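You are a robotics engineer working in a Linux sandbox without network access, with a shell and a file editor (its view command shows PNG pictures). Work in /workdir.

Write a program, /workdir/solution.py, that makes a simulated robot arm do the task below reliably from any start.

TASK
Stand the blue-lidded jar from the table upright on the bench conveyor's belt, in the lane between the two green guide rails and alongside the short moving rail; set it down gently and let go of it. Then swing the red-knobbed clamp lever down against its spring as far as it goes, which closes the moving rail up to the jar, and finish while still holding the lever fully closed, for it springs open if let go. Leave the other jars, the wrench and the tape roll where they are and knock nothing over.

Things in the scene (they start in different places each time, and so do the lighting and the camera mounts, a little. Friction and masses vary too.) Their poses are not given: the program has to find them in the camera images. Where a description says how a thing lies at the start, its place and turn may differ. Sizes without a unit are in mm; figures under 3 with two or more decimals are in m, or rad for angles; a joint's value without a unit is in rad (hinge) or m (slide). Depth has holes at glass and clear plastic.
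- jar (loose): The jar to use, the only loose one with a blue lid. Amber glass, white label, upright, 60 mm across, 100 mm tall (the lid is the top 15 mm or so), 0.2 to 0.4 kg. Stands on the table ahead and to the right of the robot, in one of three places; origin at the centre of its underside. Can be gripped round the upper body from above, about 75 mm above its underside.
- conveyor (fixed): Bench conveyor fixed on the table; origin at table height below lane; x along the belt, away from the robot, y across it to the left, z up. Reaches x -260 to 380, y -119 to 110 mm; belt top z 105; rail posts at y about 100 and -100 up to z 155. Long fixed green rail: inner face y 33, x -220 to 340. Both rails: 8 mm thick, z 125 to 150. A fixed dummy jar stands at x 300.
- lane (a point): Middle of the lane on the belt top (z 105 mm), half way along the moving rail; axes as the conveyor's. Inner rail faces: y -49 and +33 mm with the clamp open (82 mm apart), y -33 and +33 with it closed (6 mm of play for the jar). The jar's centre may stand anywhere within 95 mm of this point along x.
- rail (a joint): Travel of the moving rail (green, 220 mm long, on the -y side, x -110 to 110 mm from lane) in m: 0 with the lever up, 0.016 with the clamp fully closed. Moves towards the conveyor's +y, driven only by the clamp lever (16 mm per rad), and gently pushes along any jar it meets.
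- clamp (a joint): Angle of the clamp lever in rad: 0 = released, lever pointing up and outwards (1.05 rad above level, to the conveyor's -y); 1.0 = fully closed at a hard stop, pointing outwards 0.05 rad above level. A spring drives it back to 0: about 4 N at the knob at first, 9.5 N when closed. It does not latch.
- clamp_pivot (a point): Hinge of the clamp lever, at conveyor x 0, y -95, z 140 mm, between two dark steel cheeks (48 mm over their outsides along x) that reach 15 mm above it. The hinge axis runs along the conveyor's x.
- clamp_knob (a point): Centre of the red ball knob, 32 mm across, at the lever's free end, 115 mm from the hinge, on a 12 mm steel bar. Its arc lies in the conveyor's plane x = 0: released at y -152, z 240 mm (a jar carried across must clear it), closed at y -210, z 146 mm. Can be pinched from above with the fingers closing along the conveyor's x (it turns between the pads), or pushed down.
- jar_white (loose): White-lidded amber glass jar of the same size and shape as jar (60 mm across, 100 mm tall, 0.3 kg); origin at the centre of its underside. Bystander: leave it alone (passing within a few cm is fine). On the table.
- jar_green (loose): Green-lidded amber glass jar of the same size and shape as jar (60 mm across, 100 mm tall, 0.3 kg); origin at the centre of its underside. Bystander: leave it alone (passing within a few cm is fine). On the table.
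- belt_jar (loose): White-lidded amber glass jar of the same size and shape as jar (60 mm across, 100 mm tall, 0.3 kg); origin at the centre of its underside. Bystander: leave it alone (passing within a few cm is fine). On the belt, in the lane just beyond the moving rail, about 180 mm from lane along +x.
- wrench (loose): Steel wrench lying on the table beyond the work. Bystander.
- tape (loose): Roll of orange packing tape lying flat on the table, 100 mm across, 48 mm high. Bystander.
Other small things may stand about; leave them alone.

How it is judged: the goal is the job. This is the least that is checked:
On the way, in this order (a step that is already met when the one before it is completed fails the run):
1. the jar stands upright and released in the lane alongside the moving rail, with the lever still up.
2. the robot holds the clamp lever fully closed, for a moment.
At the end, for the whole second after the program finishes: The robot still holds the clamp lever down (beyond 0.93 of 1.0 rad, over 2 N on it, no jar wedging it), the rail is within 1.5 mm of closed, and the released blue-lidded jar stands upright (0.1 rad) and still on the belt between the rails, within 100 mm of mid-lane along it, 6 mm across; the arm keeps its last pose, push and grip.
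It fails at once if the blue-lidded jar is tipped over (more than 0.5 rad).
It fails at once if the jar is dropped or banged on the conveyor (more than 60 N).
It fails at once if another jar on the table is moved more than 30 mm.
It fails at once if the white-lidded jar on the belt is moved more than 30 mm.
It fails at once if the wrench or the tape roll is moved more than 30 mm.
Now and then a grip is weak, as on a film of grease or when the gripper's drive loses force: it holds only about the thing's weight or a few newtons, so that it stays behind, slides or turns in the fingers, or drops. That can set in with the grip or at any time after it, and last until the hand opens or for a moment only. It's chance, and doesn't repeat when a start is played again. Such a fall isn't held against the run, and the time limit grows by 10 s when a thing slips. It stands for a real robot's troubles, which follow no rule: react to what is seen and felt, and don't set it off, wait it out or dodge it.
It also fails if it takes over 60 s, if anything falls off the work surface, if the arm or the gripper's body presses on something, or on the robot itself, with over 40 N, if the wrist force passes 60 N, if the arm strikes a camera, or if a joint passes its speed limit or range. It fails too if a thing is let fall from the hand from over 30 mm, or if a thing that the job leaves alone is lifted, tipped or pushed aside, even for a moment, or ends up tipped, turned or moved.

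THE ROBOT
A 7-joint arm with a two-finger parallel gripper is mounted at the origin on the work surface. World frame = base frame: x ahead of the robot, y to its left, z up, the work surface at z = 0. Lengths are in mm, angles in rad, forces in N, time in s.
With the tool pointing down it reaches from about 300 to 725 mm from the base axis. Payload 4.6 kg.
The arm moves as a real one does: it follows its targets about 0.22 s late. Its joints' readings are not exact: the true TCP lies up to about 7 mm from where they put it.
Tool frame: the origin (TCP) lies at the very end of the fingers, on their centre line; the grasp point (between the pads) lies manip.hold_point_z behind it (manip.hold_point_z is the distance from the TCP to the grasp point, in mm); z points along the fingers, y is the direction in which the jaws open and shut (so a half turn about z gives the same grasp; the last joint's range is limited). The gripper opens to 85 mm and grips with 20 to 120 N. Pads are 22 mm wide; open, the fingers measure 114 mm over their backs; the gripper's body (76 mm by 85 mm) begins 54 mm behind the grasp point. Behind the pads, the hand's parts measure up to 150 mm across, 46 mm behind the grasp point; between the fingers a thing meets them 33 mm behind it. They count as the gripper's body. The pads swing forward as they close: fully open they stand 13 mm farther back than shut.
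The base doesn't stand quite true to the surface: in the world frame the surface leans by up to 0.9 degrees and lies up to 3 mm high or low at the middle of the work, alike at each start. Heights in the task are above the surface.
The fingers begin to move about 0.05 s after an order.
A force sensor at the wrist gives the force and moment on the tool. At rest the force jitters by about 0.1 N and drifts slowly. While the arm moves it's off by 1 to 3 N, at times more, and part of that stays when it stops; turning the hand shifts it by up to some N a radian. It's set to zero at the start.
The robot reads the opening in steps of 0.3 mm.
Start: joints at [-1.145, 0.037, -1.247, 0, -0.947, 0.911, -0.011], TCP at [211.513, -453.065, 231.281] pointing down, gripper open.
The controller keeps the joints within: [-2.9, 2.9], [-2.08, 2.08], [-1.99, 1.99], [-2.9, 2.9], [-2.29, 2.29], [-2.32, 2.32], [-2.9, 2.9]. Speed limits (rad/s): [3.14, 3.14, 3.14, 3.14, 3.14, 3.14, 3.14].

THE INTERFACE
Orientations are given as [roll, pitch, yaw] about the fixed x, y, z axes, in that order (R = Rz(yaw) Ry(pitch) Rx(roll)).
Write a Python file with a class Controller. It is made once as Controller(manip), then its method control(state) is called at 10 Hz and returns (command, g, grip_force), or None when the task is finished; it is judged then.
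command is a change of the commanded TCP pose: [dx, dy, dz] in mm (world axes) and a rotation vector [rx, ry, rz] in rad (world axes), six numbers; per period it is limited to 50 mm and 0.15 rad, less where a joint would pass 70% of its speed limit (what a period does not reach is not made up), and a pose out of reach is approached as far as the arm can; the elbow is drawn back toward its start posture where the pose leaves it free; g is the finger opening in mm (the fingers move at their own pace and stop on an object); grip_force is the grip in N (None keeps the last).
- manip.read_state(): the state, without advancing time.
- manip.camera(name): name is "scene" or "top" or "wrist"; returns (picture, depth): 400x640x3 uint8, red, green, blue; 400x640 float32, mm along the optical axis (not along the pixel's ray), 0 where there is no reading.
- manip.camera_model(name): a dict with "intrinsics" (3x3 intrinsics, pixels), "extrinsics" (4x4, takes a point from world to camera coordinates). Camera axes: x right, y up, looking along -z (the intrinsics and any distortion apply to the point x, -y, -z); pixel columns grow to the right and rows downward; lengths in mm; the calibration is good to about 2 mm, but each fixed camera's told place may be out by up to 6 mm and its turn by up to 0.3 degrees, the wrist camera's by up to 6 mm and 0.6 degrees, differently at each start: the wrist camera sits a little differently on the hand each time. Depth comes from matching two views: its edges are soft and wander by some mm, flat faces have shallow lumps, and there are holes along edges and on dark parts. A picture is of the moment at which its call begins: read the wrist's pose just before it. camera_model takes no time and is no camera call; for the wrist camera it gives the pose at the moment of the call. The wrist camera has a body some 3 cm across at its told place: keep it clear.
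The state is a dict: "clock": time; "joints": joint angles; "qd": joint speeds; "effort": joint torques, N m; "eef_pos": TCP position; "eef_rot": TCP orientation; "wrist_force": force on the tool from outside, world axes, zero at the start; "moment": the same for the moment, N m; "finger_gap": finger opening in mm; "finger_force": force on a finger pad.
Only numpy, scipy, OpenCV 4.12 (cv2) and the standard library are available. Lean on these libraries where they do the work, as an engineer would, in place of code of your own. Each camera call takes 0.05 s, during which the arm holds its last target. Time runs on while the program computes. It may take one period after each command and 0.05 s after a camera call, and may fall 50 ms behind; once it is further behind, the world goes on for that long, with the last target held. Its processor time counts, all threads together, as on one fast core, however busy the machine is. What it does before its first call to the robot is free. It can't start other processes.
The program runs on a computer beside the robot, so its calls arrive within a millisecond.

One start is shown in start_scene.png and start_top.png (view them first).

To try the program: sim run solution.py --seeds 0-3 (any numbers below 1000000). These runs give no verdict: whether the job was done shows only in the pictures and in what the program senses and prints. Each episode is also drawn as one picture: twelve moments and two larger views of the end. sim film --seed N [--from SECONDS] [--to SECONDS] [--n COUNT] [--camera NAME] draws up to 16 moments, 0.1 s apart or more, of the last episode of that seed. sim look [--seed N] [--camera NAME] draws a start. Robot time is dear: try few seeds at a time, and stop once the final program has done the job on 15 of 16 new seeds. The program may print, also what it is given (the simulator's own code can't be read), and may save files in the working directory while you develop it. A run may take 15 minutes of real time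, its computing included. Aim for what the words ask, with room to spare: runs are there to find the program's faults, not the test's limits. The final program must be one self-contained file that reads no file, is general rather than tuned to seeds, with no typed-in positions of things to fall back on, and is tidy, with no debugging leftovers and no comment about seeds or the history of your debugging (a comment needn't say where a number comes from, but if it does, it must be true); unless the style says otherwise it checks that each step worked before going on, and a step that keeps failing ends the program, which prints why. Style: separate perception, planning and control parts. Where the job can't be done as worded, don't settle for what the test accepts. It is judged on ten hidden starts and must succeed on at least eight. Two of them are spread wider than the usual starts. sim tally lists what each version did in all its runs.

View /workdir/start_scene.png

View /workdir/start_top.png

```bash
cd /workdir; ls -la; sim --help; sim run --help; sim look --help; sim film --help; nproc; python3 -c "import cv2,scipy,numpy;print(cv2.__version__,scipy.__version__,numpy.__version__)"; python3 -c "import matplotlib"
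```

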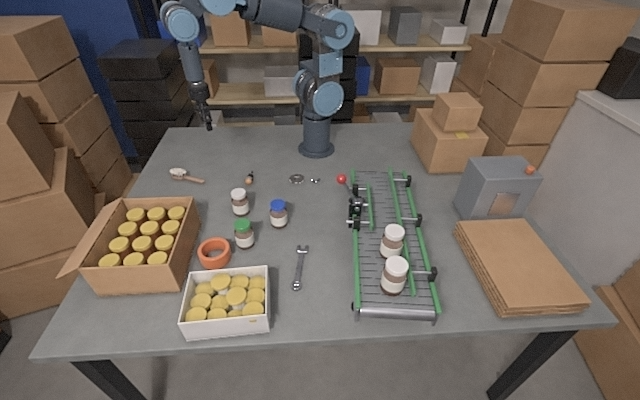

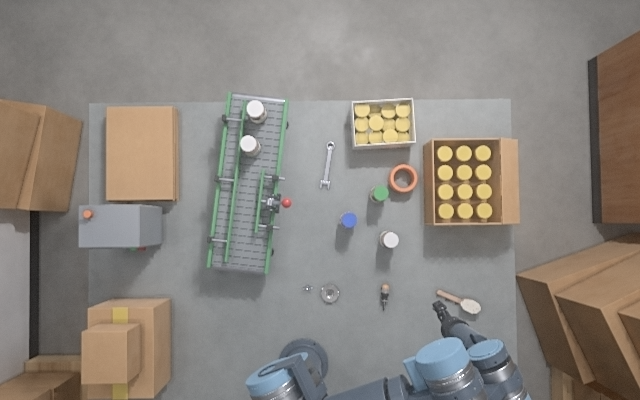

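```text
total 680
drwxr-xr-x  3 agent agent   4096 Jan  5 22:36 .
drwxr-xr-x 23 root  root    4096 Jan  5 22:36 ..
drwxr-xr-x  2 agent agent   4096 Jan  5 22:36 pics
-rw-r--r--  1 agent agent 365178 Jan  1  1970 start_scene.png
-rw-r--r--  1 agent agent 313534 Jan  1  1970 start_top.png
usage: sim [-h] {run,look,film,tally} ...

positional arguments:
  {run,look,film,tally}

options:
  -h, --help            show this help message and exit
usage: sim run [-h] [--seeds SEEDS] [--film] program

positional arguments:
  program

options:
  -h, --help     show this help message and exit
  --seeds SEEDS
  --film
usage: sim look [-h] [--seed SEED] [--camera CAMERA]

options:
  -h, --help       show this help message and exit
  --seed SEED
  --camera CAMERA
usage: sim film [-h] [--seed SEED] [--from START] [--to STOP] [--n N]
                [--camera CAMERA]

options:
  -h, --help       show this help message and exit
  --seed SEED
  --from START
  --to STOP
  --n N
  --camera CAMERA
4
4.12.0 1.16.1 2.3.5
Traceback (most recent call last):
  File "<string>", line 1, in <module>
    import matplotlib
ModuleNotFoundError: No module named 'matplotlib'
```

```bash
cd /workdir; mkdir -p data; cat > cap.py <<'E'
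import numpy as np, pickle, time, os
class Controller:
    def __init__(s,m):
        s.m=m
    def control(s,st):
        m=s.m
        d={'st':st,'hp':m.hold_point_z}
        for n in ('scene','top','wrist'):
            d[n]=(m.camera_model(n),)+tuple(m.camera(n))
        k=len([f for f in os.listdir('/workdir/data') if f.startswith('cap')])
        pickle.dump(d,open(f'/workdir/data/cap{k}.pkl','wb'))
        print(k,st,m.hold_point_z,[d[n][0] for n in ('scene','top','wrist')] if k==0 else '')
        return None
E
sim run cap.py --seeds 0-5; ls data pics
```

```text
seed 0: ran (1.45 s)
  peaks (forces smoothed over 0.04 s; joint_speed as a share of its limit): {'wrist_N': 0.04, 'joint_speed': 0.0}
  printed:
    2 {'clock': 0.0, 'joints': array([-1.14530520e+00,  3.71285315e-02, -1.24720041e+00,  5.99059628e-05,
           -9.47189476e-01,  9.10682674e-01, -1.12896456e-02]), 'qd': array([-1.29868333e-03, -1.59888310e-03, -8.43000905e-04,  3.67683143e-05,
            1.13796433e-03,  2.90605775e-03,  2.53376996e-04]), 'effort': array([-7.63349440e-02, -5.51776968e+01,  4.82099153e+01, -2.40722149e+00,
            5.30788245e+00,  1.47133606e-02,  2.39663890e-02]), 'eef_pos': array([ 211.45735231, -452.88155382,  231.04820858]), 'eef_rot': array([-3.14152834e+00,  6.07749282e-04, -1.13403249e+00]), 'wrist_force': array([0., 0., 0.]), 'moment': array([-0.00301075, -0.00194746, -0.00452864]), 'finger_force': 0.0, 'finger_gap': 85.43999999999998} 18.700000000000003 
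seed 1: ran (1.45 s)
  peaks (forces smoothed over 0.04 s; joint_speed as a share of its limit): {'wrist_N': 0.04, 'joint_speed': 0.0}
  printed:
    3 {'clock': 0.0, 'joints': array([-1.14529845e+00,  3.71347119e-02, -1.24720981e+00,  5.31932824e-05,
           -9.47187571e-01,  9.10700511e-01, -1.13029752e-02]), 'qd': array([-0.00110249, -0.00110061,  0.00171678,  0.00119746,  0.00130638,
            0.00188764,  0.00063776]), 'effort': array([-7.28460430e-02, -5.51517361e+01,  4.82223956e+01, -2.37631813e+00,
            5.33100794e+00,  2.46841022e-02,  2.35599137e-02]), 'eef_pos': array([ 211.45371208, -452.87293119,  231.04077568]), 'eef_rot': array([-3.14153442e+00,  6.39336781e-04, -1.13401431e+00]), 'wrist_force': array([0., 0., 0.]), 'moment': array([ 0.00446891, -0.01022465,  0.00302507]), 'finger_force': 0.0, 'finger_gap': 85.43999999999998} 18.700000000000003 
seed 2: ran (1.45 s)
  peaks (forces smoothed over 0.04 s; joint_speed as a share of its limit): {'wrist_N': 0.04, 'joint_speed': 0.0}
  printed:
    0 {'clock': 0.0, 'joints': array([-1.14528938e+00,  3.71349427e-02, -1.24720548e+00,  5.92770883e-05,
           -9.47194908e-01,  9.10705922e-01, -1.12984808e-02]), 'qd': array([ 0.00087938, -0.00056529,  0.00107221, -0.00094137,  0.00114075,
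            0.00120305,  0.00022303]), 'effort': array([-7.68032856e-02, -5.51755651e+01,  4.81835952e+01, -2.40750466e+00,
            5.31499467e+00,  1.64752789e-02, -4.11425184e-03]), 'eef_pos': array([ 211.45882007, -452.86634716,  231.04193753]), 'eef_rot': array([-3.14152849e+00,  6.47911534e-04, -1.13400801e+00]), 'wrist_force': array([0., 0., 0.]), 'moment': array([ 0.00112548,  0.00587169, -0.00319794]), 'finger_force': 0.0, 'finger_gap': 85.43999999999998} 18.700000000000003 [{'intrinsics': array([[320.22259326,   0.        , 317.95610922],
           [  0.        , 320.22259326, 201.87972963],
           [  0.        ,   0.        ,   1.        ]]), 'extrinsics': array([[ 5.75084851e-02,  9.98320874e-01, -6.94313714e-03,
             1.31433036e+01],
           [-6.41363615e-01,  4.22737729e-02,  7.66071564e-01,
             2.75767820e+02],
           [ 7.65078746e-01, -3.96025396e-02,  6.42717786e-01,
            -1.60222631e+03],
           [ 0.00000000e+00,  0.00000000e+00,  0.00000000e+00,
             1.00000000e+00]])}, {'intrinsics': array([[436.00463702,   0.        , 315.31670099],
           [  0.        , 436.00463702, 208.92699704],
           [  0.        ,   0.        ,   1.        ]]), 'extrinsics': array([[ 1.47020938e-02, -9.99844897e-01,  9.69691055e-03,
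            -5.61077264e+01],
           [ 9.98037017e-01,  1.52645725e-02,  6.07380153e-02,
            -6.07078815e+02],
           [-6.08766138e-02,  8.78489967e-03,  9.98106639e-01,
            -1.60181605e+03],
           [ 0.00000000e+00,  0.00000000e+00,  0.00000000e+00,
             1.00000000e+00]])}, {'intrinsics': array([[331.28461421,   0.        , 318.25030016],
           [  0.        , 331.28461421, 200.14184319],
           [  0.        ,   0.        ,   1.        ]]), 'extrinsics': array([[-9.06135234e-01, -4.22988104e-01, -2.85293509e-05,
             6.14333783e-01],
           [ 4.06277393e-01, -8.70318376e-01, -2.78360566e-01,
            -4.43377119e+02],
           [ 1.17718378e-01, -2.52243907e-01,  9.60476650e-01,
            -5.18245785e+02],
           [ 0.00000000e+00,  0.00000000e+00,  0.00000000e+00,
             1.00000000e+00]])}]
seed 3: ran (1.45 s)
  peaks (forces smoothed over 0.04 s; joint_speed as a share of its limit): {'wrist_N': 0.04, 'joint_speed': 0.0}
  printed:
    1 {'clock': 0.0, 'joints': array([-1.14529592e+00,  3.71337293e-02, -1.24721221e+00,  5.85107069e-05,
           -9.47178494e-01,  9.10696958e-01, -1.12963543e-02]), 'qd': array([ 1.79033109e-04, -3.00496090e-04,  3.38875316e-06, -6.28977611e-04,
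            4.90732607e-04,  5.28664721e-05,  4.80597159e-05]), 'effort': array([-5.04463713e-02, -5.51644789e+01,  4.81971490e+01, -2.43121337e+00,
            5.31431974e+00,  3.15435417e-02,  2.89780304e-02]), 'eef_pos': array([ 211.45904688, -452.87563138,  231.04105154]), 'eef_rot': array([-3.14152945e+00,  6.28066330e-04, -1.13401689e+00]), 'wrist_force': array([0., 0., 0.]), 'moment': array([-0.00297425, -0.00413475, -0.00632275]), 'finger_force': 0.0, 'finger_gap': 85.43999999999998} 18.700000000000003 
seed 4: ran (1.45 s)
  peaks (forces smoothed over 0.04 s; joint_speed as a share of its limit): {'wrist_N': 0.04, 'joint_speed': 0.0}
  printed:
    5 {'clock': 0.0, 'joints': array([-1.14529686e+00,  3.71349958e-02, -1.24720738e+00,  6.39181067e-05,
           -9.47186164e-01,  9.10696498e-01, -1.13109887e-02]), 'qd': array([-3.44914070e-04, -1.63902609e-03, -3.47794008e-04,  3.53196237e-04,
            1.00531117e-03,  6.00459694e-04,  4.45810046e-05]), 'effort': array([-6.74868245e-02, -5.51965752e+01,  4.81876621e+01, -2.40274376e+00,
            5.30250988e+00,  5.06520600e-02, -1.04032369e-02]), 'eef_pos': array([ 211.46019872, -452.87321786,  231.04190434]), 'eef_rot': array([-3.14152421e+00,  6.31651725e-04, -1.13400167e+00]), 'wrist_force': array([0., 0., 0.]), 'moment': array([ 0.01174398, -0.00843501,  0.01261169]), 'finger_force': 0.0, 'finger_gap': 85.43999999999998} 18.700000000000003 
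seed 5: ran (1.45 s)
  peaks (forces smoothed over 0.04 s; joint_speed as a share of its limit): {'wrist_N': 0.04, 'joint_speed': 0.0}
  printed:
    4 {'clock': 0.0, 'joints': array([-1.14529541e+00,  3.71278451e-02, -1.24720913e+00,  4.82265854e-05,
           -9.47184883e-01,  9.10688025e-01, -1.13130312e-02]), 'qd': array([-6.15073691e-04, -2.23253495e-03,  6.76159158e-04,  1.58529762e-05,
            1.08213204e-03, -8.22958978e-04, -7.33312545e-04]), 'effort': array([-5.66586664e-02, -5.52028806e+01,  4.82114555e+01, -2.44316294e+00,
            5.29782520e+00,  1.00279721e-02,  3.45605730e-02]), 'eef_pos': array([ 211.45565586, -452.8791387 ,  231.04486643]), 'eef_rot': array([-3.14153943e+00,  6.16670654e-04, -1.13400262e+00]), 'wrist_force': array([0., 0., 0.]), 'moment': array([-0.0009925 ,  0.00265661,  0.00425857]), 'finger_force': 0.0, 'finger_gap': 85.43999999999998} 18.700000000000003 
6 run
data:
cap0.pkl
cap1.pkl
cap2.pkl
cap3.pkl
cap4.pkl
cap5.pkl

pics:
```

```bash
cd /workdir; cat > v.py <<'E'
import pickle,numpy as np,cv2
from scipy.spatial.transform import Rotation as Ro
np.set_printoptions(precision=2,suppress=True,linewidth=160)
def cloud(c):
    m,im,d=c;K=m['intrinsics'];T=np.linalg.inv(m['extrinsics'])
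    v,u=np.mgrid[:400,:640]
    P=np.stack([(u-K[0,2])/K[0,0]*d,-(v-K[1,2])/K[1,1]*d,-d],-1)@T[:3,:3].T+T[:3,3]
    P[d==0]=np.nan
    return P
def hm(P,lo=-10,hi=260):
    z=cv2.applyColorMap(np.clip((np.nan_to_num(P[...,2])-lo)/(hi-lo)*255,0,255).astype('u1'),cv2.COLORMAP_TURBO);z[np.isnan(P[...,2])]=0;return z
if __name__=='__main__':
    D=[pickle.load(open(f'data/cap{k}.pkl','rb')) for k in range(6)]
    cv2.imwrite('a.png',np.vstack([np.hstack([D[i*2+j]['top'][1][...,::-1] for j in range(2)]) for i in range(3)]))
    d=D[0]
    cv2.imwrite('b.png',np.vstack([np.hstack([d[n][1][...,::-1],hm(cloud(d[n]))]) for n in('scene','top','wrist')]))
    for d in D:
        H=np.eye(4);H[:3,:3]=Ro.from_euler('xyz',d['st']['eef_rot']).as_matrix();H[:3,3]=d['st']['eef_pos']
        print(np.linalg.inv(H)@np.linalg.inv(d['wrist'][0]['extrinsics']),[np.linalg.inv(d[n][0]['extrinsics'])[:3,3] for n in('scene','top')],d['wrist'][0].keys(),d['wrist'][0]['intrinsics'].ravel())
E
python3 v.py
```

View /workdir/a.png

View /workdir/b.png

```text
[[  -0.      0.96    0.28   70.22]
 [   1.      0.     -0.     -0.56]
 [  -0.      0.28   -0.96 -143.35]
 [   0.      0.      0.      1.  ]] [array([1401.94,  -88.23,  818.61]), array([ 509.2 ,  -32.76, 1636.2 ])] dict_keys(['intrinsics', 'extrinsics']) [331.28   0.   318.25   0.   331.28 200.14   0.     0.     1.  ]
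[[  -0.      0.96    0.28   70.21]
 [   1.      0.     -0.     -0.57]
 [  -0.      0.28   -0.96 -143.34]
 [   0.      0.      0.      1.  ]] [array([1401.17, -103.68,  819.73]), array([ 522.23,  -49.57, 1636.86])] dict_keys(['intrinsics', 'extrinsics']) [331.28   0.   318.25   0.   331.28 200.14   0.     0.     1.  ]
[[  -0.      0.96    0.28   70.22]
 [   1.      0.     -0.     -0.58]
 [  -0.      0.28   -0.96 -143.32]
 [   0.      0.      0.      1.  ]] [array([1382.71,  -94.54,  832.89]), array([ 515.13,  -60.01, 1609.51])] dict_keys(['intrinsics', 'extrinsics']) [331.28   0.   318.25   0.   331.28 200.14   0.     0.     1.  ]
[[  -0.      0.96    0.28   70.22]
 [   1.      0.     -0.     -0.57]
 [  -0.      0.28   -0.96 -143.34]
 [   0.      0.      0.      1.  ]] [array([1385.29, -115.55,  794.27]), array([ 497.74,  -49.66, 1630.78])] dict_keys(['intrinsics', 'extrinsics']) [331.28   0.   318.25   0.   331.28 200.14   0.     0.     1.  ]
[[  -0.      0.96    0.28   70.21]
 [   1.      0.     -0.     -0.57]
 [  -0.      0.28   -0.96 -143.34]
 [   0.      0.      0.      1.  ]] [array([1388.96, -106.59,  818.6 ]), array([ 507.64,  -37.72, 1621.91])] dict_keys(['intrinsics', 'extrinsics']) [331.28   0.   318.25   0.   331.28 200.14   0.     0.     1.  ]
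[[  -0.      0.96    0.28   70.22]
 [   1.      0.     -0.     -0.57]
 [  -0.      0.28   -0.96 -143.34]
 [   0.      0.      0.      1.  ]] [array([1398.74,  -78.6 ,  819.65]), array([ 498.81,  -62.8 , 1634.02])] dict_keys(['intrinsics', 'extrinsics']) [331.28   0.   318.25   0.   331.28 200.14   0.     0.     1.  ]
```

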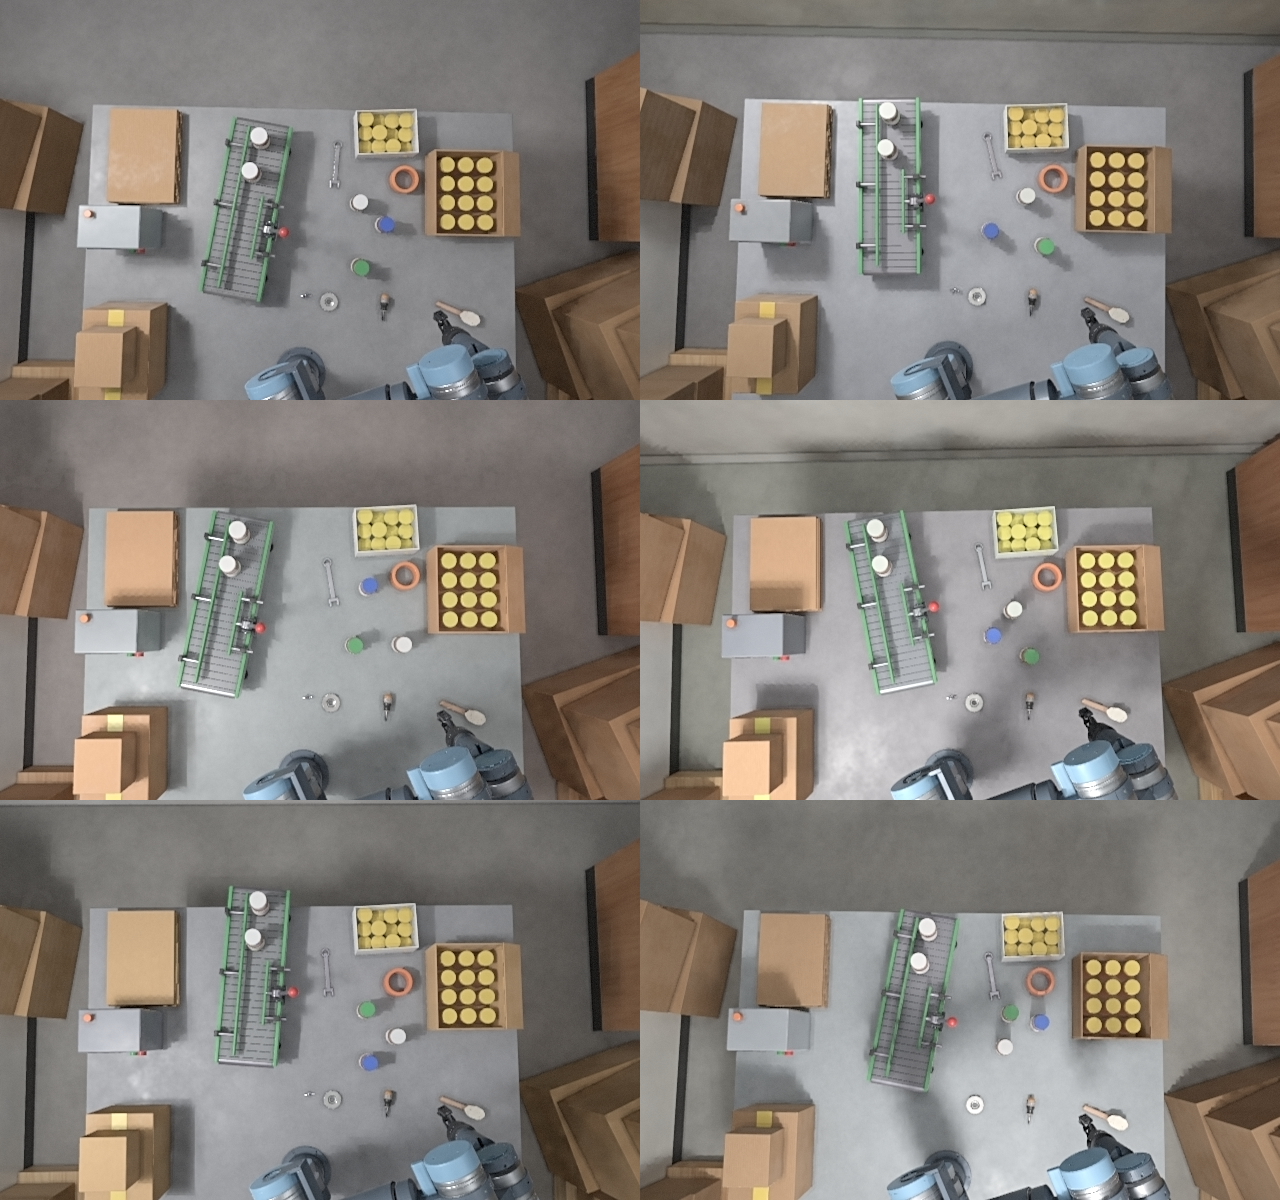

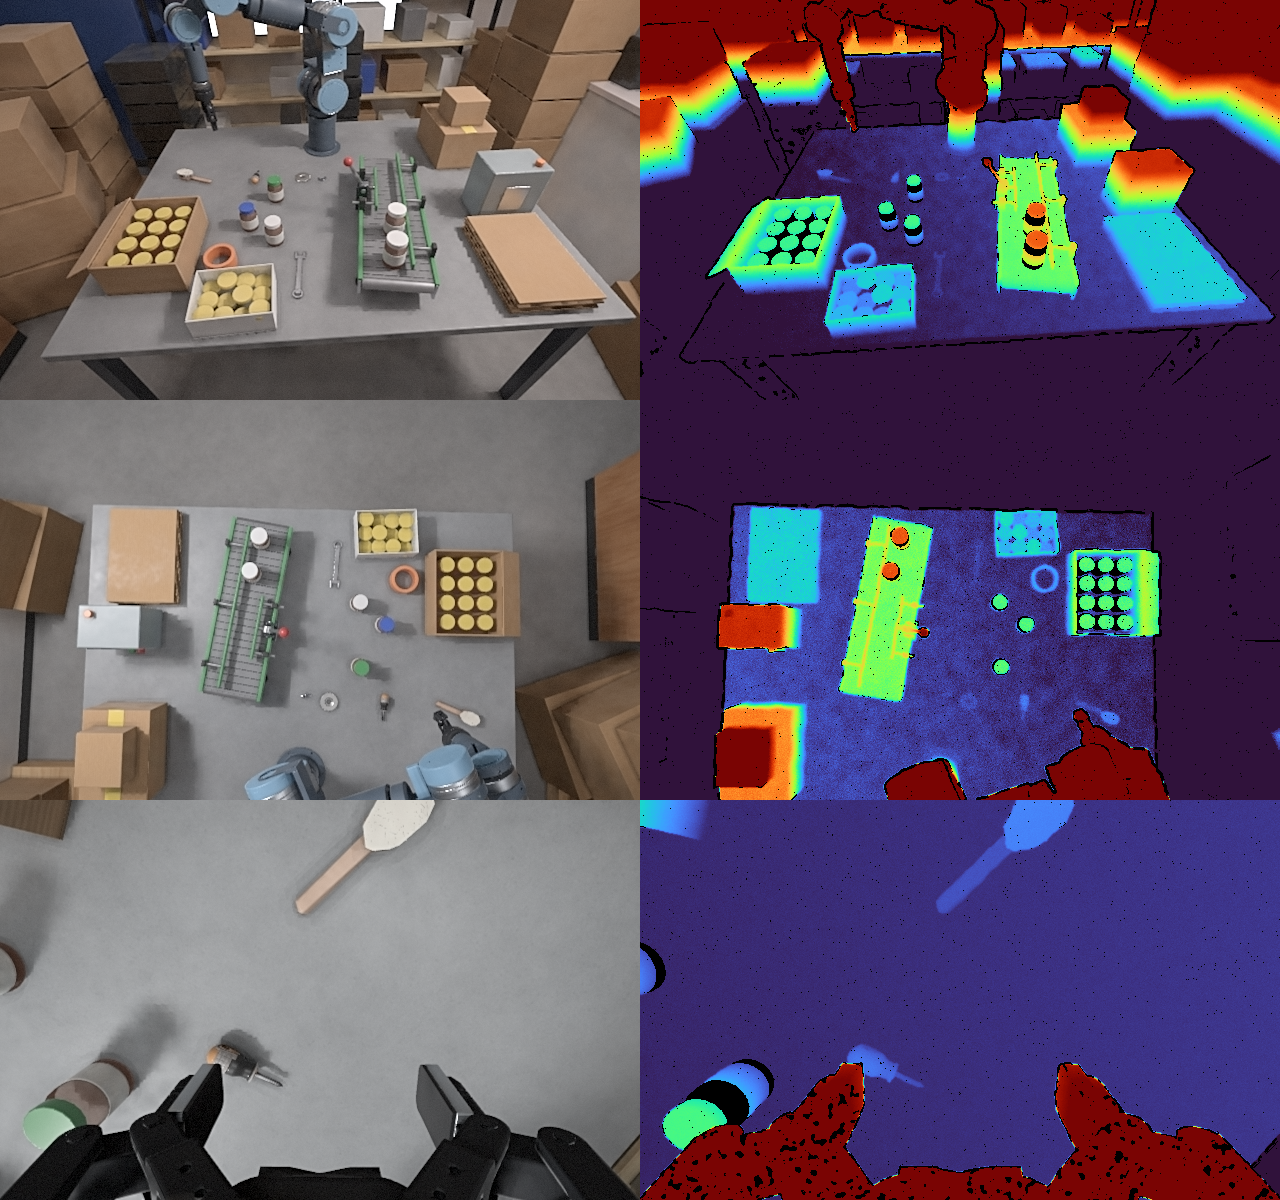

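```bash
cd /workdir; cat > v2.py <<'E'
from v import *
D=[pickle.load(open(f'data/cap{k}.pkl','rb')) for k in range(6)]
rows=[]
for d in D:
    im=d['wrist'][1][...,::-1];dp=d['wrist'][2]
    z=cv2.applyColorMap(np.clip((dp-100)/70*255,0,255).astype('u1'),cv2.COLORMAP_TURBO)
    rows.append(cv2.resize(np.hstack([im[235:350,150:250],im[235:350,390:490],z[235:350,150:250],z[235:350,390:490]]),None,fx=4,fy=4,interpolation=cv2.INTER_NEAREST))
cv2.imwrite('a.png',np.vstack(rows[:3]))
for d in D:
  for cam in ('top','scene'):
    P=cloud(d[cam]);h=cv2.cvtColor(d[cam][1],cv2.COLOR_RGB2HSV).astype(int)
    for nm,m in (('blue',(abs(h[...,0]-113)<12)&(h[...,1]>90)),('red',((h[...,0]<6)|(h[...,0]>172))&(h[...,1]>110))):
        n,l,s,c=cv2.connectedComponentsWithStats(m.astype('u1'))
        for i in range(1,n):
            if s[i,4]>15:
                p=np.nanmedian(P[l==i],0)
                if p[0]>200 and 60<p[2]<300: print(cam,nm,s[i,4],p,np.median(h[l==i],0))
  print()
E
python3 v2.py 2>/dev/null
```

View /workdir/a.png

```text
top blue 158 [ 553.31 -299.03   99.5 ] [113.  126.  175.5]
top red 39 [518.79  52.13 254.05] [  0. 122. 167.]
scene blue 123 [ 555.77 -292.96   93.7 ] [114. 120. 165.]
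scene red 39 [520.18  53.02 245.95] [  1. 133. 134.]

top blue 143 [ 506.48 -149.22  104.04] [113. 116. 183.]
top red 40 [600.91  55.85 253.6 ] [  0.  125.5 175.5]
scene blue 117 [ 514.05 -144.12   95.05] [113. 123. 157.]
scene red 45 [611.48  57.6  243.61] [  1. 131. 165.]

top blue 151 [ 682.07 -237.23   96.24] [113. 122. 196.]
top red 46 [536.01 121.05 252.26] [  0.  125.5 194. ]
scene blue 160 [ 679.82 -236.94  102.97] [113.  114.  168.5]

top blue 132 [ 500.74 -161.8    99.67] [112.  116.  218.5]
top red 45 [599.21  34.01 253.45] [  0. 124. 217.]
scene blue 116 [ 517.49 -171.97   95.29] [113. 114. 182.]
scene red 47 [611.97  23.11 241.94] [  1. 137. 126.]

top blue 156 [ 395.79 -231.39   95.03] [113. 123. 191.]
top red 44 [636.6   26.09 248.99] [  0.  125.  181.5]
scene blue 103 [ 412.8  -234.55  102.74] [113. 124. 163.]
scene red 49 [649.34  20.84 248.69] [  0. 139. 106.]

top blue 126 [ 558.73 -331.73   91.01] [112.  114.  196.5]
top red 39 [552.5  -17.3  247.15] [  0. 126. 192.]
```

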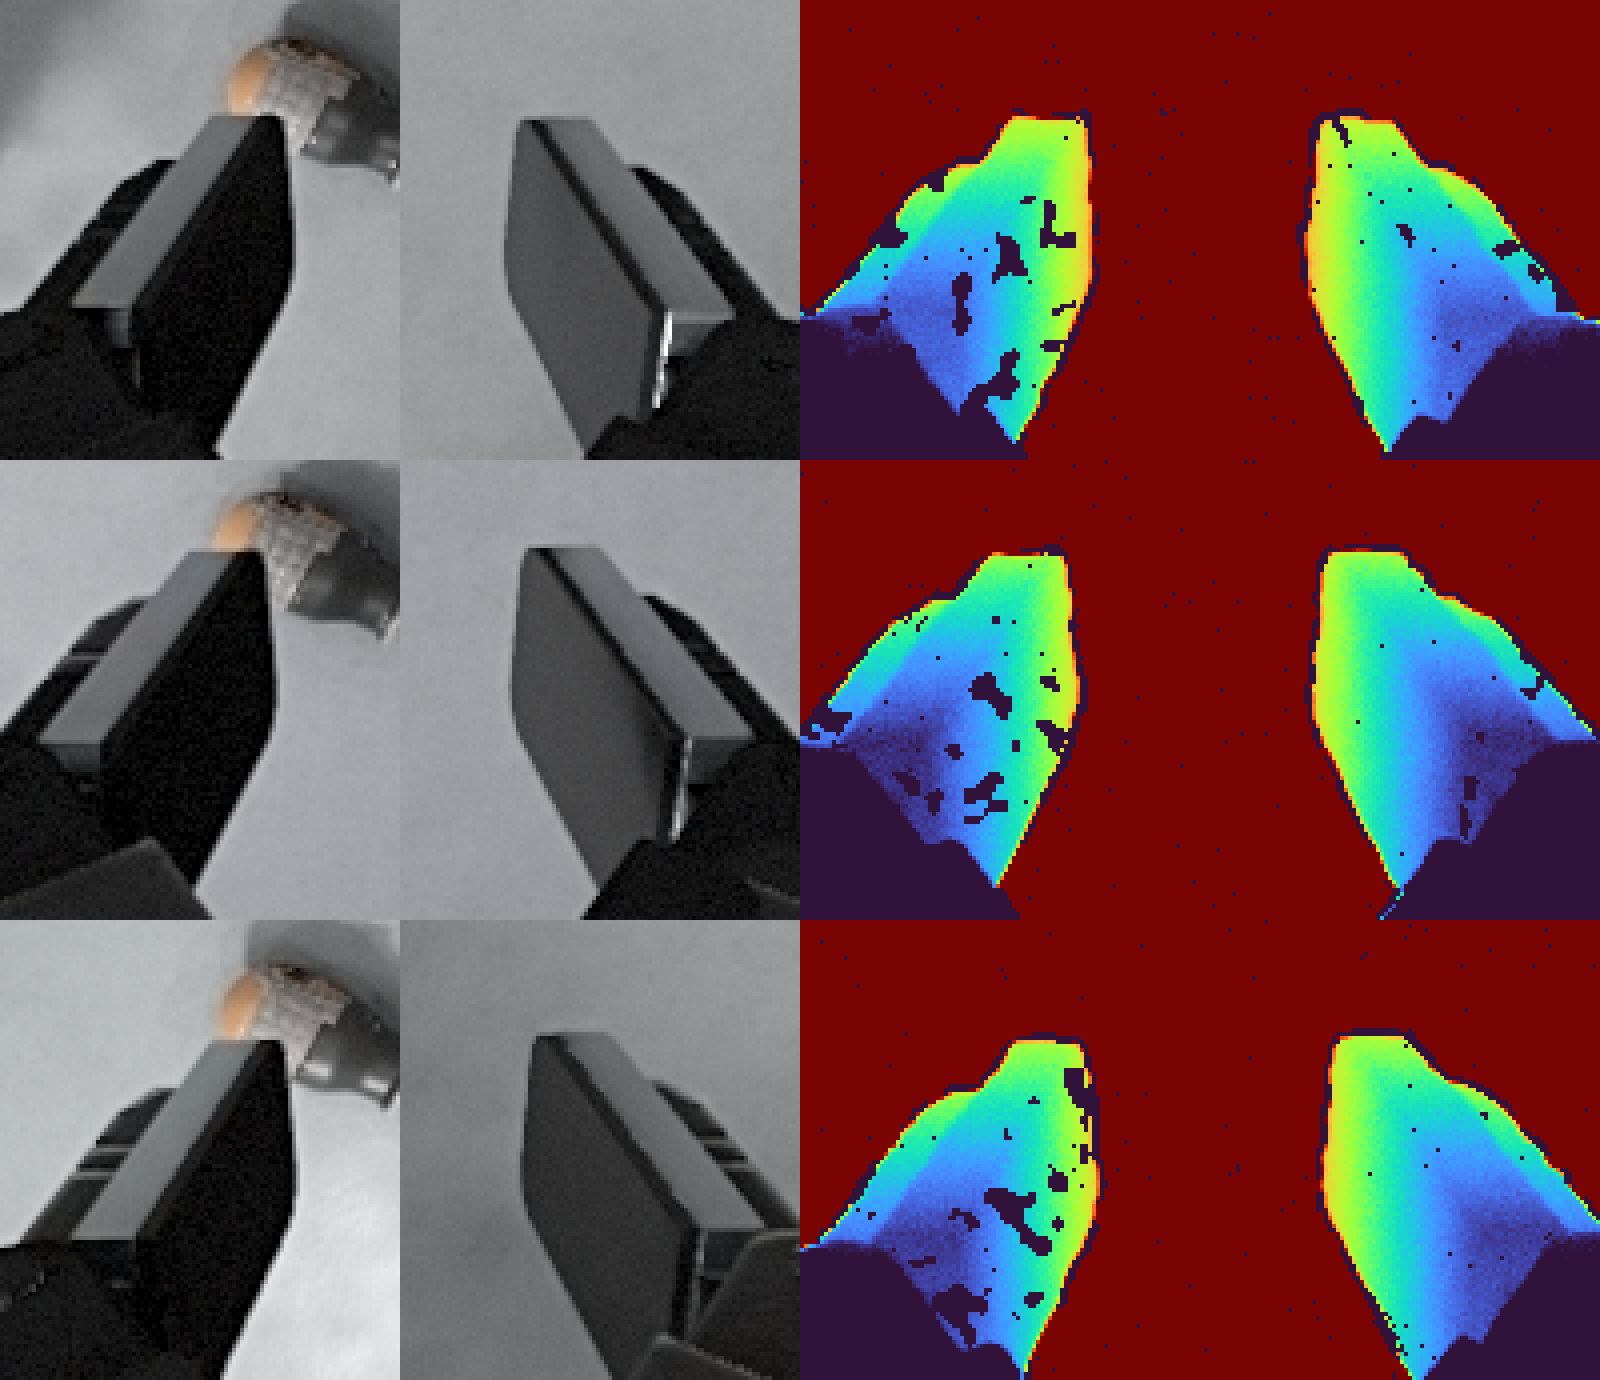

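```bash
cd /workdir; cat > v3.py <<'E'
from v import *
D=[pickle.load(open(f'data/cap{k}.pkl','rb')) for k in range(6)]
for d in D:
    R=Ro.from_euler('xyz',d['st']['eef_rot']).as_matrix()
    P=(cloud(d['wrist'])-d['st']['eef_pos'])@R
    Q=P[np.isfinite(P[...,0])];Q=Q[(Q[:,2]<5)&(Q[:,2]>-70)]
    for s in (1,-1):
        q=Q[Q[:,1]*s>0]*[1,s,1]
        tip=np.percentile(q[q[:,2]>-45][:,2],98)
        b=q[(q[:,2]<tip-8)&(q[:,2]>tip-28)]
        y0=np.percentile(b[:,1],20);x0=np.percentile(b[:,0],85)
        for _ in range(3):
            y0=np.median(b[(b[:,0]<x0-5)&(b[:,0]>x0-17)&(b[:,1]<y0+3)][:,1])
            x0=np.median(b[(b[:,1]>y0+2)&(b[:,1]<y0+6)][:,0])
        f=q[(q[:,1]>y0+2)&(q[:,1]<y0+6)&(abs(q[:,0]-x0)<1.5)&(q[:,2]>tip-28)]
        print(s,np.array([x0,y0*s,tip,np.percentile(f[:,2],98)]),end=' ')
    W=cloud(d['wrist']);W=W[abs(W[...,2])<15]
    c=np.linalg.lstsq(np.c_[W[:,:2]-d['st']['eef_pos'][:2],np.ones(len(W))],W[:,2],rcond=None)[0]
    print(c*[1000,1000,1])
E
python3 v3.py
```

```text
1 [  5.76  42.78  -6.5  -17.89] -1 [  5.97 -42.85  -8.96 -18.41] [-5.83 -5.8   0.93]
1 [ 10.64  42.34 -10.27 -21.52] -1 [ 10.54 -43.25 -10.93 -21.19] [1.03 1.39 4.27]
1 [  7.38  43.9  -10.86 -19.83] -1 [  7.   -41.46  -8.42 -21.41] [4.78 2.24 4.23]
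1 [  8.15  37.85  -6.1  -19.11] -1 [  7.84 -47.6   -7.89 -19.77] [-0.83  0.14  3.04]
1 [ 14.2   43.57  -7.04 -16.51] -1 [ 14.28 -42.14  -6.06 -15.84] [-2.15 -4.34 -1.58]
1 [ 11.72  42.14  -7.51 -12.86] -1 [ 11.04 -43.53  -7.28 -14.33] [-0.86 -0.02 -2.76]
```

```bash
cd /workdir; cat > ex.py <<'E'
import numpy as np, pickle, cv2, sys
sys.path.insert(0,'/workdir')
from v import cloud
from scipy.spatial.transform import Rotation as Ro
def down(y): return Ro.from_euler('xyz',[np.pi,0,y])
def blob(P,m,z0,z1):
    m=m&(P[...,2]>z0)&(P[...,2]<z1)
    n,l,s,c=cv2.connectedComponentsWithStats(m.astype('u1'));i=1+np.argmax(s[1:,4]);return P[l==i]
class Controller:
    def __init__(s,m):
        s.m=m;s.g=85;s.gen=s.run();s.sh={};s.log=[]
    def control(s,st):
        s.st=st;s.log.append(st)
        return next(s.gen,None)
    def shot(s,k,n='wrist'):
        st=s.m.read_state();c=(s.m.camera_model(n),)+tuple(s.m.camera(n));s.sh[k]=(st,c)
        return cloud(c),cv2.cvtColor(c[1],cv2.COLOR_RGB2HSV).astype(int)
    def go(s,p,R,T,w=6,cam=False):
        p0,R0=s.p,s.R;rv=(R*R0.inv()).as_rotvec();n=int(T*10);f=lambda t:t*t*(3-2*t)
        for i in range(n):
            d=f((i+1)/n)-f(i/n)
            if cam: s.m.camera('wrist')
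            yield np.r_[(p-p0)*d,rv*d],s.g,60
        s.p,s.R=np.array(p),R
        for i in range(w): yield np.zeros(6),s.g,60
        print(s.st['clock'],s.st['eef_pos']-p,s.st['joints'],s.st['wrist_force'],s.st['finger_gap'],s.st['finger_force'])
    def run(s):
        s.p=s.st['eef_pos'];s.R=Ro.from_euler('xyz',s.st['eef_rot'])
        s.shot('w0');P,h=s.shot('top','top')
        blue=lambda h:(abs(h[...,0]-113)<10)&(h[...,1]>80)
        jar=blob(P,blue(h),70,130).mean(0);knob=blob(P,((h[...,0]<6)|(h[...,0]>172))&(h[...,1]>100)&(P[...,1]<400),220,270).mean(0)
        G=P[(abs(h[...,0]-65)<18)&(h[...,1]>60)&(P[...,2]>90)&(P[...,2]<165)][:,:2]
        A=np.arange(-.7,.7,.01);a=A[np.argmax([(np.bincount(((G@[-np.sin(t),np.cos(t)])/6+1000).astype(int))**2).sum() for t in A])]
        C=Ro.from_euler('z',a);o=knob-C.apply([0,-152,0]);o[2]=0;print(jar,knob,a)
        R=down(a-np.pi/2)
        yield from s.go(s.p+[60,30,90],s.R,1,0)
        yield from s.go(o+C.apply([-20,30,310]),R,3);s.shot('survey')
        Rt=Ro.from_rotvec(C.apply([-.65,0,0]))*R
        s.g=0
        yield from s.go(o+C.apply([0,-152,240])-Rt.apply([0,0,55]),Rt,2);s.shot('knob');s.shot('ks','scene')
        s.g=85
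        yield from s.go(np.r_[jar[:2],290],R,2,0)
        yield from s.go(np.r_[jar[:2],140],R,1.2);P,h=s.shot('jar')
        q=blob(P,blue(h),70,130);q=q[q[:,2]>np.median(q[:,2])-3];jar=q.mean(0);print(jar)
        yield from s.go(np.r_[jar[:2],58],R,1.2);s.shot('pre')
        s.g=0
        yield from s.go(s.p,R,.6);s.shot('grip')
        yield from s.go(s.p+[0,0,20],R,.6,cam=True);s.shot('lift')
        yield from s.go(s.p-[0,0,17],R,.6)
        for i in range(20):
            yield from s.go(s.p-[0,0,.5],R,.1,3)
            if s.st['wrist_force'][2]>12:break
        pickle.dump((s.sh,s.log),open(f'/workdir/data/ex{int(knob[0])}.pkl','wb'))
E
sim run ex.py --seeds 4; ls data pics
```

```text
seed 4: ran (21.65 s)
  peaks (forces smoothed over 0.04 s; joint_speed as a share of its limit): {'wrist_N': 17.55, 'joint_speed': 0.33}
  printed:
    [ 560.49 -331.34   90.08] [552.39 -16.84 245.4 ] -0.1799999999999995
    1.1 [ -8.14  -4.22 -11.97] [-1.03  0.08 -1.04  0.   -0.94  1.08  0.1 ] [0.7  0.51 0.74] 84.90599999999999 0.0
    4.7 [ 0.02 -0.34  0.35] [ 0.28  0.36 -0.77 -0.   -0.77  1.24  2.03] [-0.13  1.09  0.02] 84.90599999999999 0.0
    7.35 [ 0.02 -0.12  0.27] [ 0.45  0.53 -0.81 -0.62 -0.76  1.37  1.95] [-0.11  2.21  0.05] 0.0 0.0
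    9.45 [-0.21 14.01 -0.36] [-0.51  0.54 -0.62 -0.03 -0.65  1.32  1.24] [-0.12  1.04  0.09] 84.90599999999999 0.0
    11.25 [-0.   -0.2   0.34] [-0.54  0.52 -0.93 -0.   -0.66  1.02  1.21] [-0.24  1.35  0.01] 84.90599999999999 0.0
    [ 569.32 -336.43   97.36]
    13.1 [-0.11 -0.3   0.01] [-0.54  0.6  -1.01 -0.   -0.63  0.9   1.21] [-0.41  1.43  0.  ] 84.90599999999999 0.0
    14.35 [ 0.61 -0.53  0.86] [-0.54  0.6  -1.   -0.   -0.64  0.9   1.21] [0.34 0.35 6.24] 56.60399999999999 64.64132301975042
    15.9 [ 0.03 -0.16  0.19] [-0.54  0.59 -0.97 -0.   -0.65  0.93  1.21] [-0.34  1.23 -2.51] 56.60399999999999 64.08629972487688
    17.15 [ 0.2  -0.21  0.34] [-0.54  0.6  -0.99 -0.   -0.65  0.9   1.21] [-0.37  1.28 -2.43] 56.60399999999999 64.08653604565188
    17.55 [ 0.34 -0.3   0.38] [-0.54  0.6  -0.99 -0.   -0.65  0.9   1.21] [-0.19  1.37 -2.67] 56.60399999999999 64.08681688131765
    17.95 [ 0.12 -0.16  0.3 ] [-0.54  0.6  -0.99 -0.   -0.65  0.9   1.21] [-0.37  1.3  -2.3 ] 56.60399999999999 64.08723426866345
    18.35 [ 0.09 -0.15  0.3 ] [-0.54  0.6  -0.99 -0.   -0.65  0.9   1.21] [-0.26  1.24 -2.55] 56.60399999999999 64.08776455326006
    18.75 [ 0.1  -0.14  0.29] [-0.54  0.6  -0.99 -0.   -0.65  0.9   1.21] [-0.44  1.08 -2.33] 56.60399999999999 64.08765582251363
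    19.15 [ 0.09 -0.15  0.38] [-0.54  0.6  -1.   -0.   -0.65  0.9   1.21] [-0.6   1.37 -0.76] 56.60399999999999 64.24978299764916
    19.55 [ 0.33 -0.28  0.85] [-0.54  0.6  -1.   -0.   -0.65  0.89  1.21] [-1.62  2.    6.82] 56.60399999999999 65.07294642040506
    19.95 [ 0.52 -0.4   1.32] [-0.54  0.6  -1.   -0.   -0.65  0.89  1.21] [-2.28  2.38 11.85] 56.60399999999999 65.59730891603976
    20.35 [ 0.71 -0.52  1.78] [-0.54  0.6  -1.   -0.   -0.65  0.89  1.21] [-2.97  2.58 17.  ] 56.60399999999999 66.13054176326841
seed 4 drawn, picture: /workdir/pics/film_7_4.png
1 run
data:
cap0.pkl
cap1.pkl
cap2.pkl
cap3.pkl
cap4.pkl
cap5.pkl
ex552.pkl

pics:
film_7_4.png
```

```bash
cd /workdir; cat > v4.py <<'E'
from v import *
sh,log=pickle.load(open('data/ex552.pkl','rb'))
cv2.imwrite('a.png',np.vstack([np.hstack([sh[k][1][1][...,::-1],hm(cloud(sh[k][1]))]) for k in('survey','knob','jar','lift')]))
for s in log:
    if 13<s['clock']<16: print(s['clock'],s['eef_pos'],s['wrist_force'],s['finger_gap'],s['finger_force'])
E
python3 v4.py
```

View /workdir/a.png

View /workdir/pics/film_7_4.png

```text
13.1 [ 569.21 -336.73   58.01] [-0.41  1.43  0.  ] 84.90599999999999 0.0
13.25 [ 569.05 -336.52   57.79] [-0.37  1.51  0.29] 79.566 0.0
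13.35 [ 569.19 -336.56   57.96] [-0.48  1.28  0.28] 65.68199999999999 0.0
13.45 [ 569.93 -336.95   58.91] [-0.04  0.75  2.49] 56.60399999999999 64.30578275467269
13.55 [ 569.94 -336.96   58.87] [0.12 0.4  5.86] 56.60399999999999 64.6210681332741
13.65 [ 569.93 -336.95   58.86] [0.24 0.35 6.1 ] 56.60399999999999 64.63999283267185
13.75 [ 569.93 -336.95   58.86] [0.23 0.21 6.04] 56.60399999999999 64.6411501255352
13.85 [ 569.93 -336.95   58.86] [0.12 0.43 6.09] 56.60399999999999 64.64133327361196
13.95 [ 569.93 -336.96   58.86] [0.07 0.55 6.28] 56.60399999999999 64.64084002655
14.05 [ 569.93 -336.95   58.86] [0.22 0.29 6.09] 56.60399999999999 64.64152975939214
14.15 [ 569.92 -336.96   58.86] [0.14 0.33 6.22] 56.60399999999999 64.64221725356765
14.25 [ 569.93 -336.95   58.87] [0.26 0.38 6.12] 56.60399999999999 64.64131171116605
14.35 [ 569.93 -336.96   58.86] [0.34 0.35 6.24] 56.60399999999999 64.64132301975042
14.55 [ 569.93 -336.95   58.88] [0.38 0.54 4.84] 56.60399999999999 64.50645979726687
14.7 [ 569.57 -336.73   58.94] [-0.62  1.42 -2.81] 56.60399999999999 64.07597380690277
14.85 [ 569.12 -336.45   60.64] [-0.41  0.85 -2.68] 56.60399999999999 64.07803008682095
15.0 [ 569.28 -336.56   65.13] [-0.38  1.09 -2.76] 56.60399999999999 64.08466287888587
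15.15 [ 569.4  -336.63   70.11] [-0.37  1.36 -2.96] 56.60399999999999 64.08648658543825
15.3 [ 569.42 -336.65   74.35] [-0.1   1.73 -2.77] 56.60399999999999 64.08725172048435
15.4 [ 569.42 -336.64   76.25] [-0.26  0.92 -2.54] 56.60399999999999 64.08729635411873
15.5 [ 569.4  -336.63   77.37] [-0.49  1.48 -2.55] 56.60399999999999 64.0870296349749
15.6 [ 569.38 -336.61   77.85] [-0.48  1.37 -2.4 ] 56.60399999999999 64.08672494580969
15.7 [ 569.36 -336.6    78.04] [-0.49  1.4  -2.67] 56.60399999999999 64.08732041018084
15.8 [ 569.35 -336.6    78.12] [-0.39  1.44 -2.65] 56.60399999999999 64.08678688458167
15.9 [ 569.34 -336.6    78.19] [-0.34  1.23 -2.51] 56.60399999999999 64.08629972487688
```

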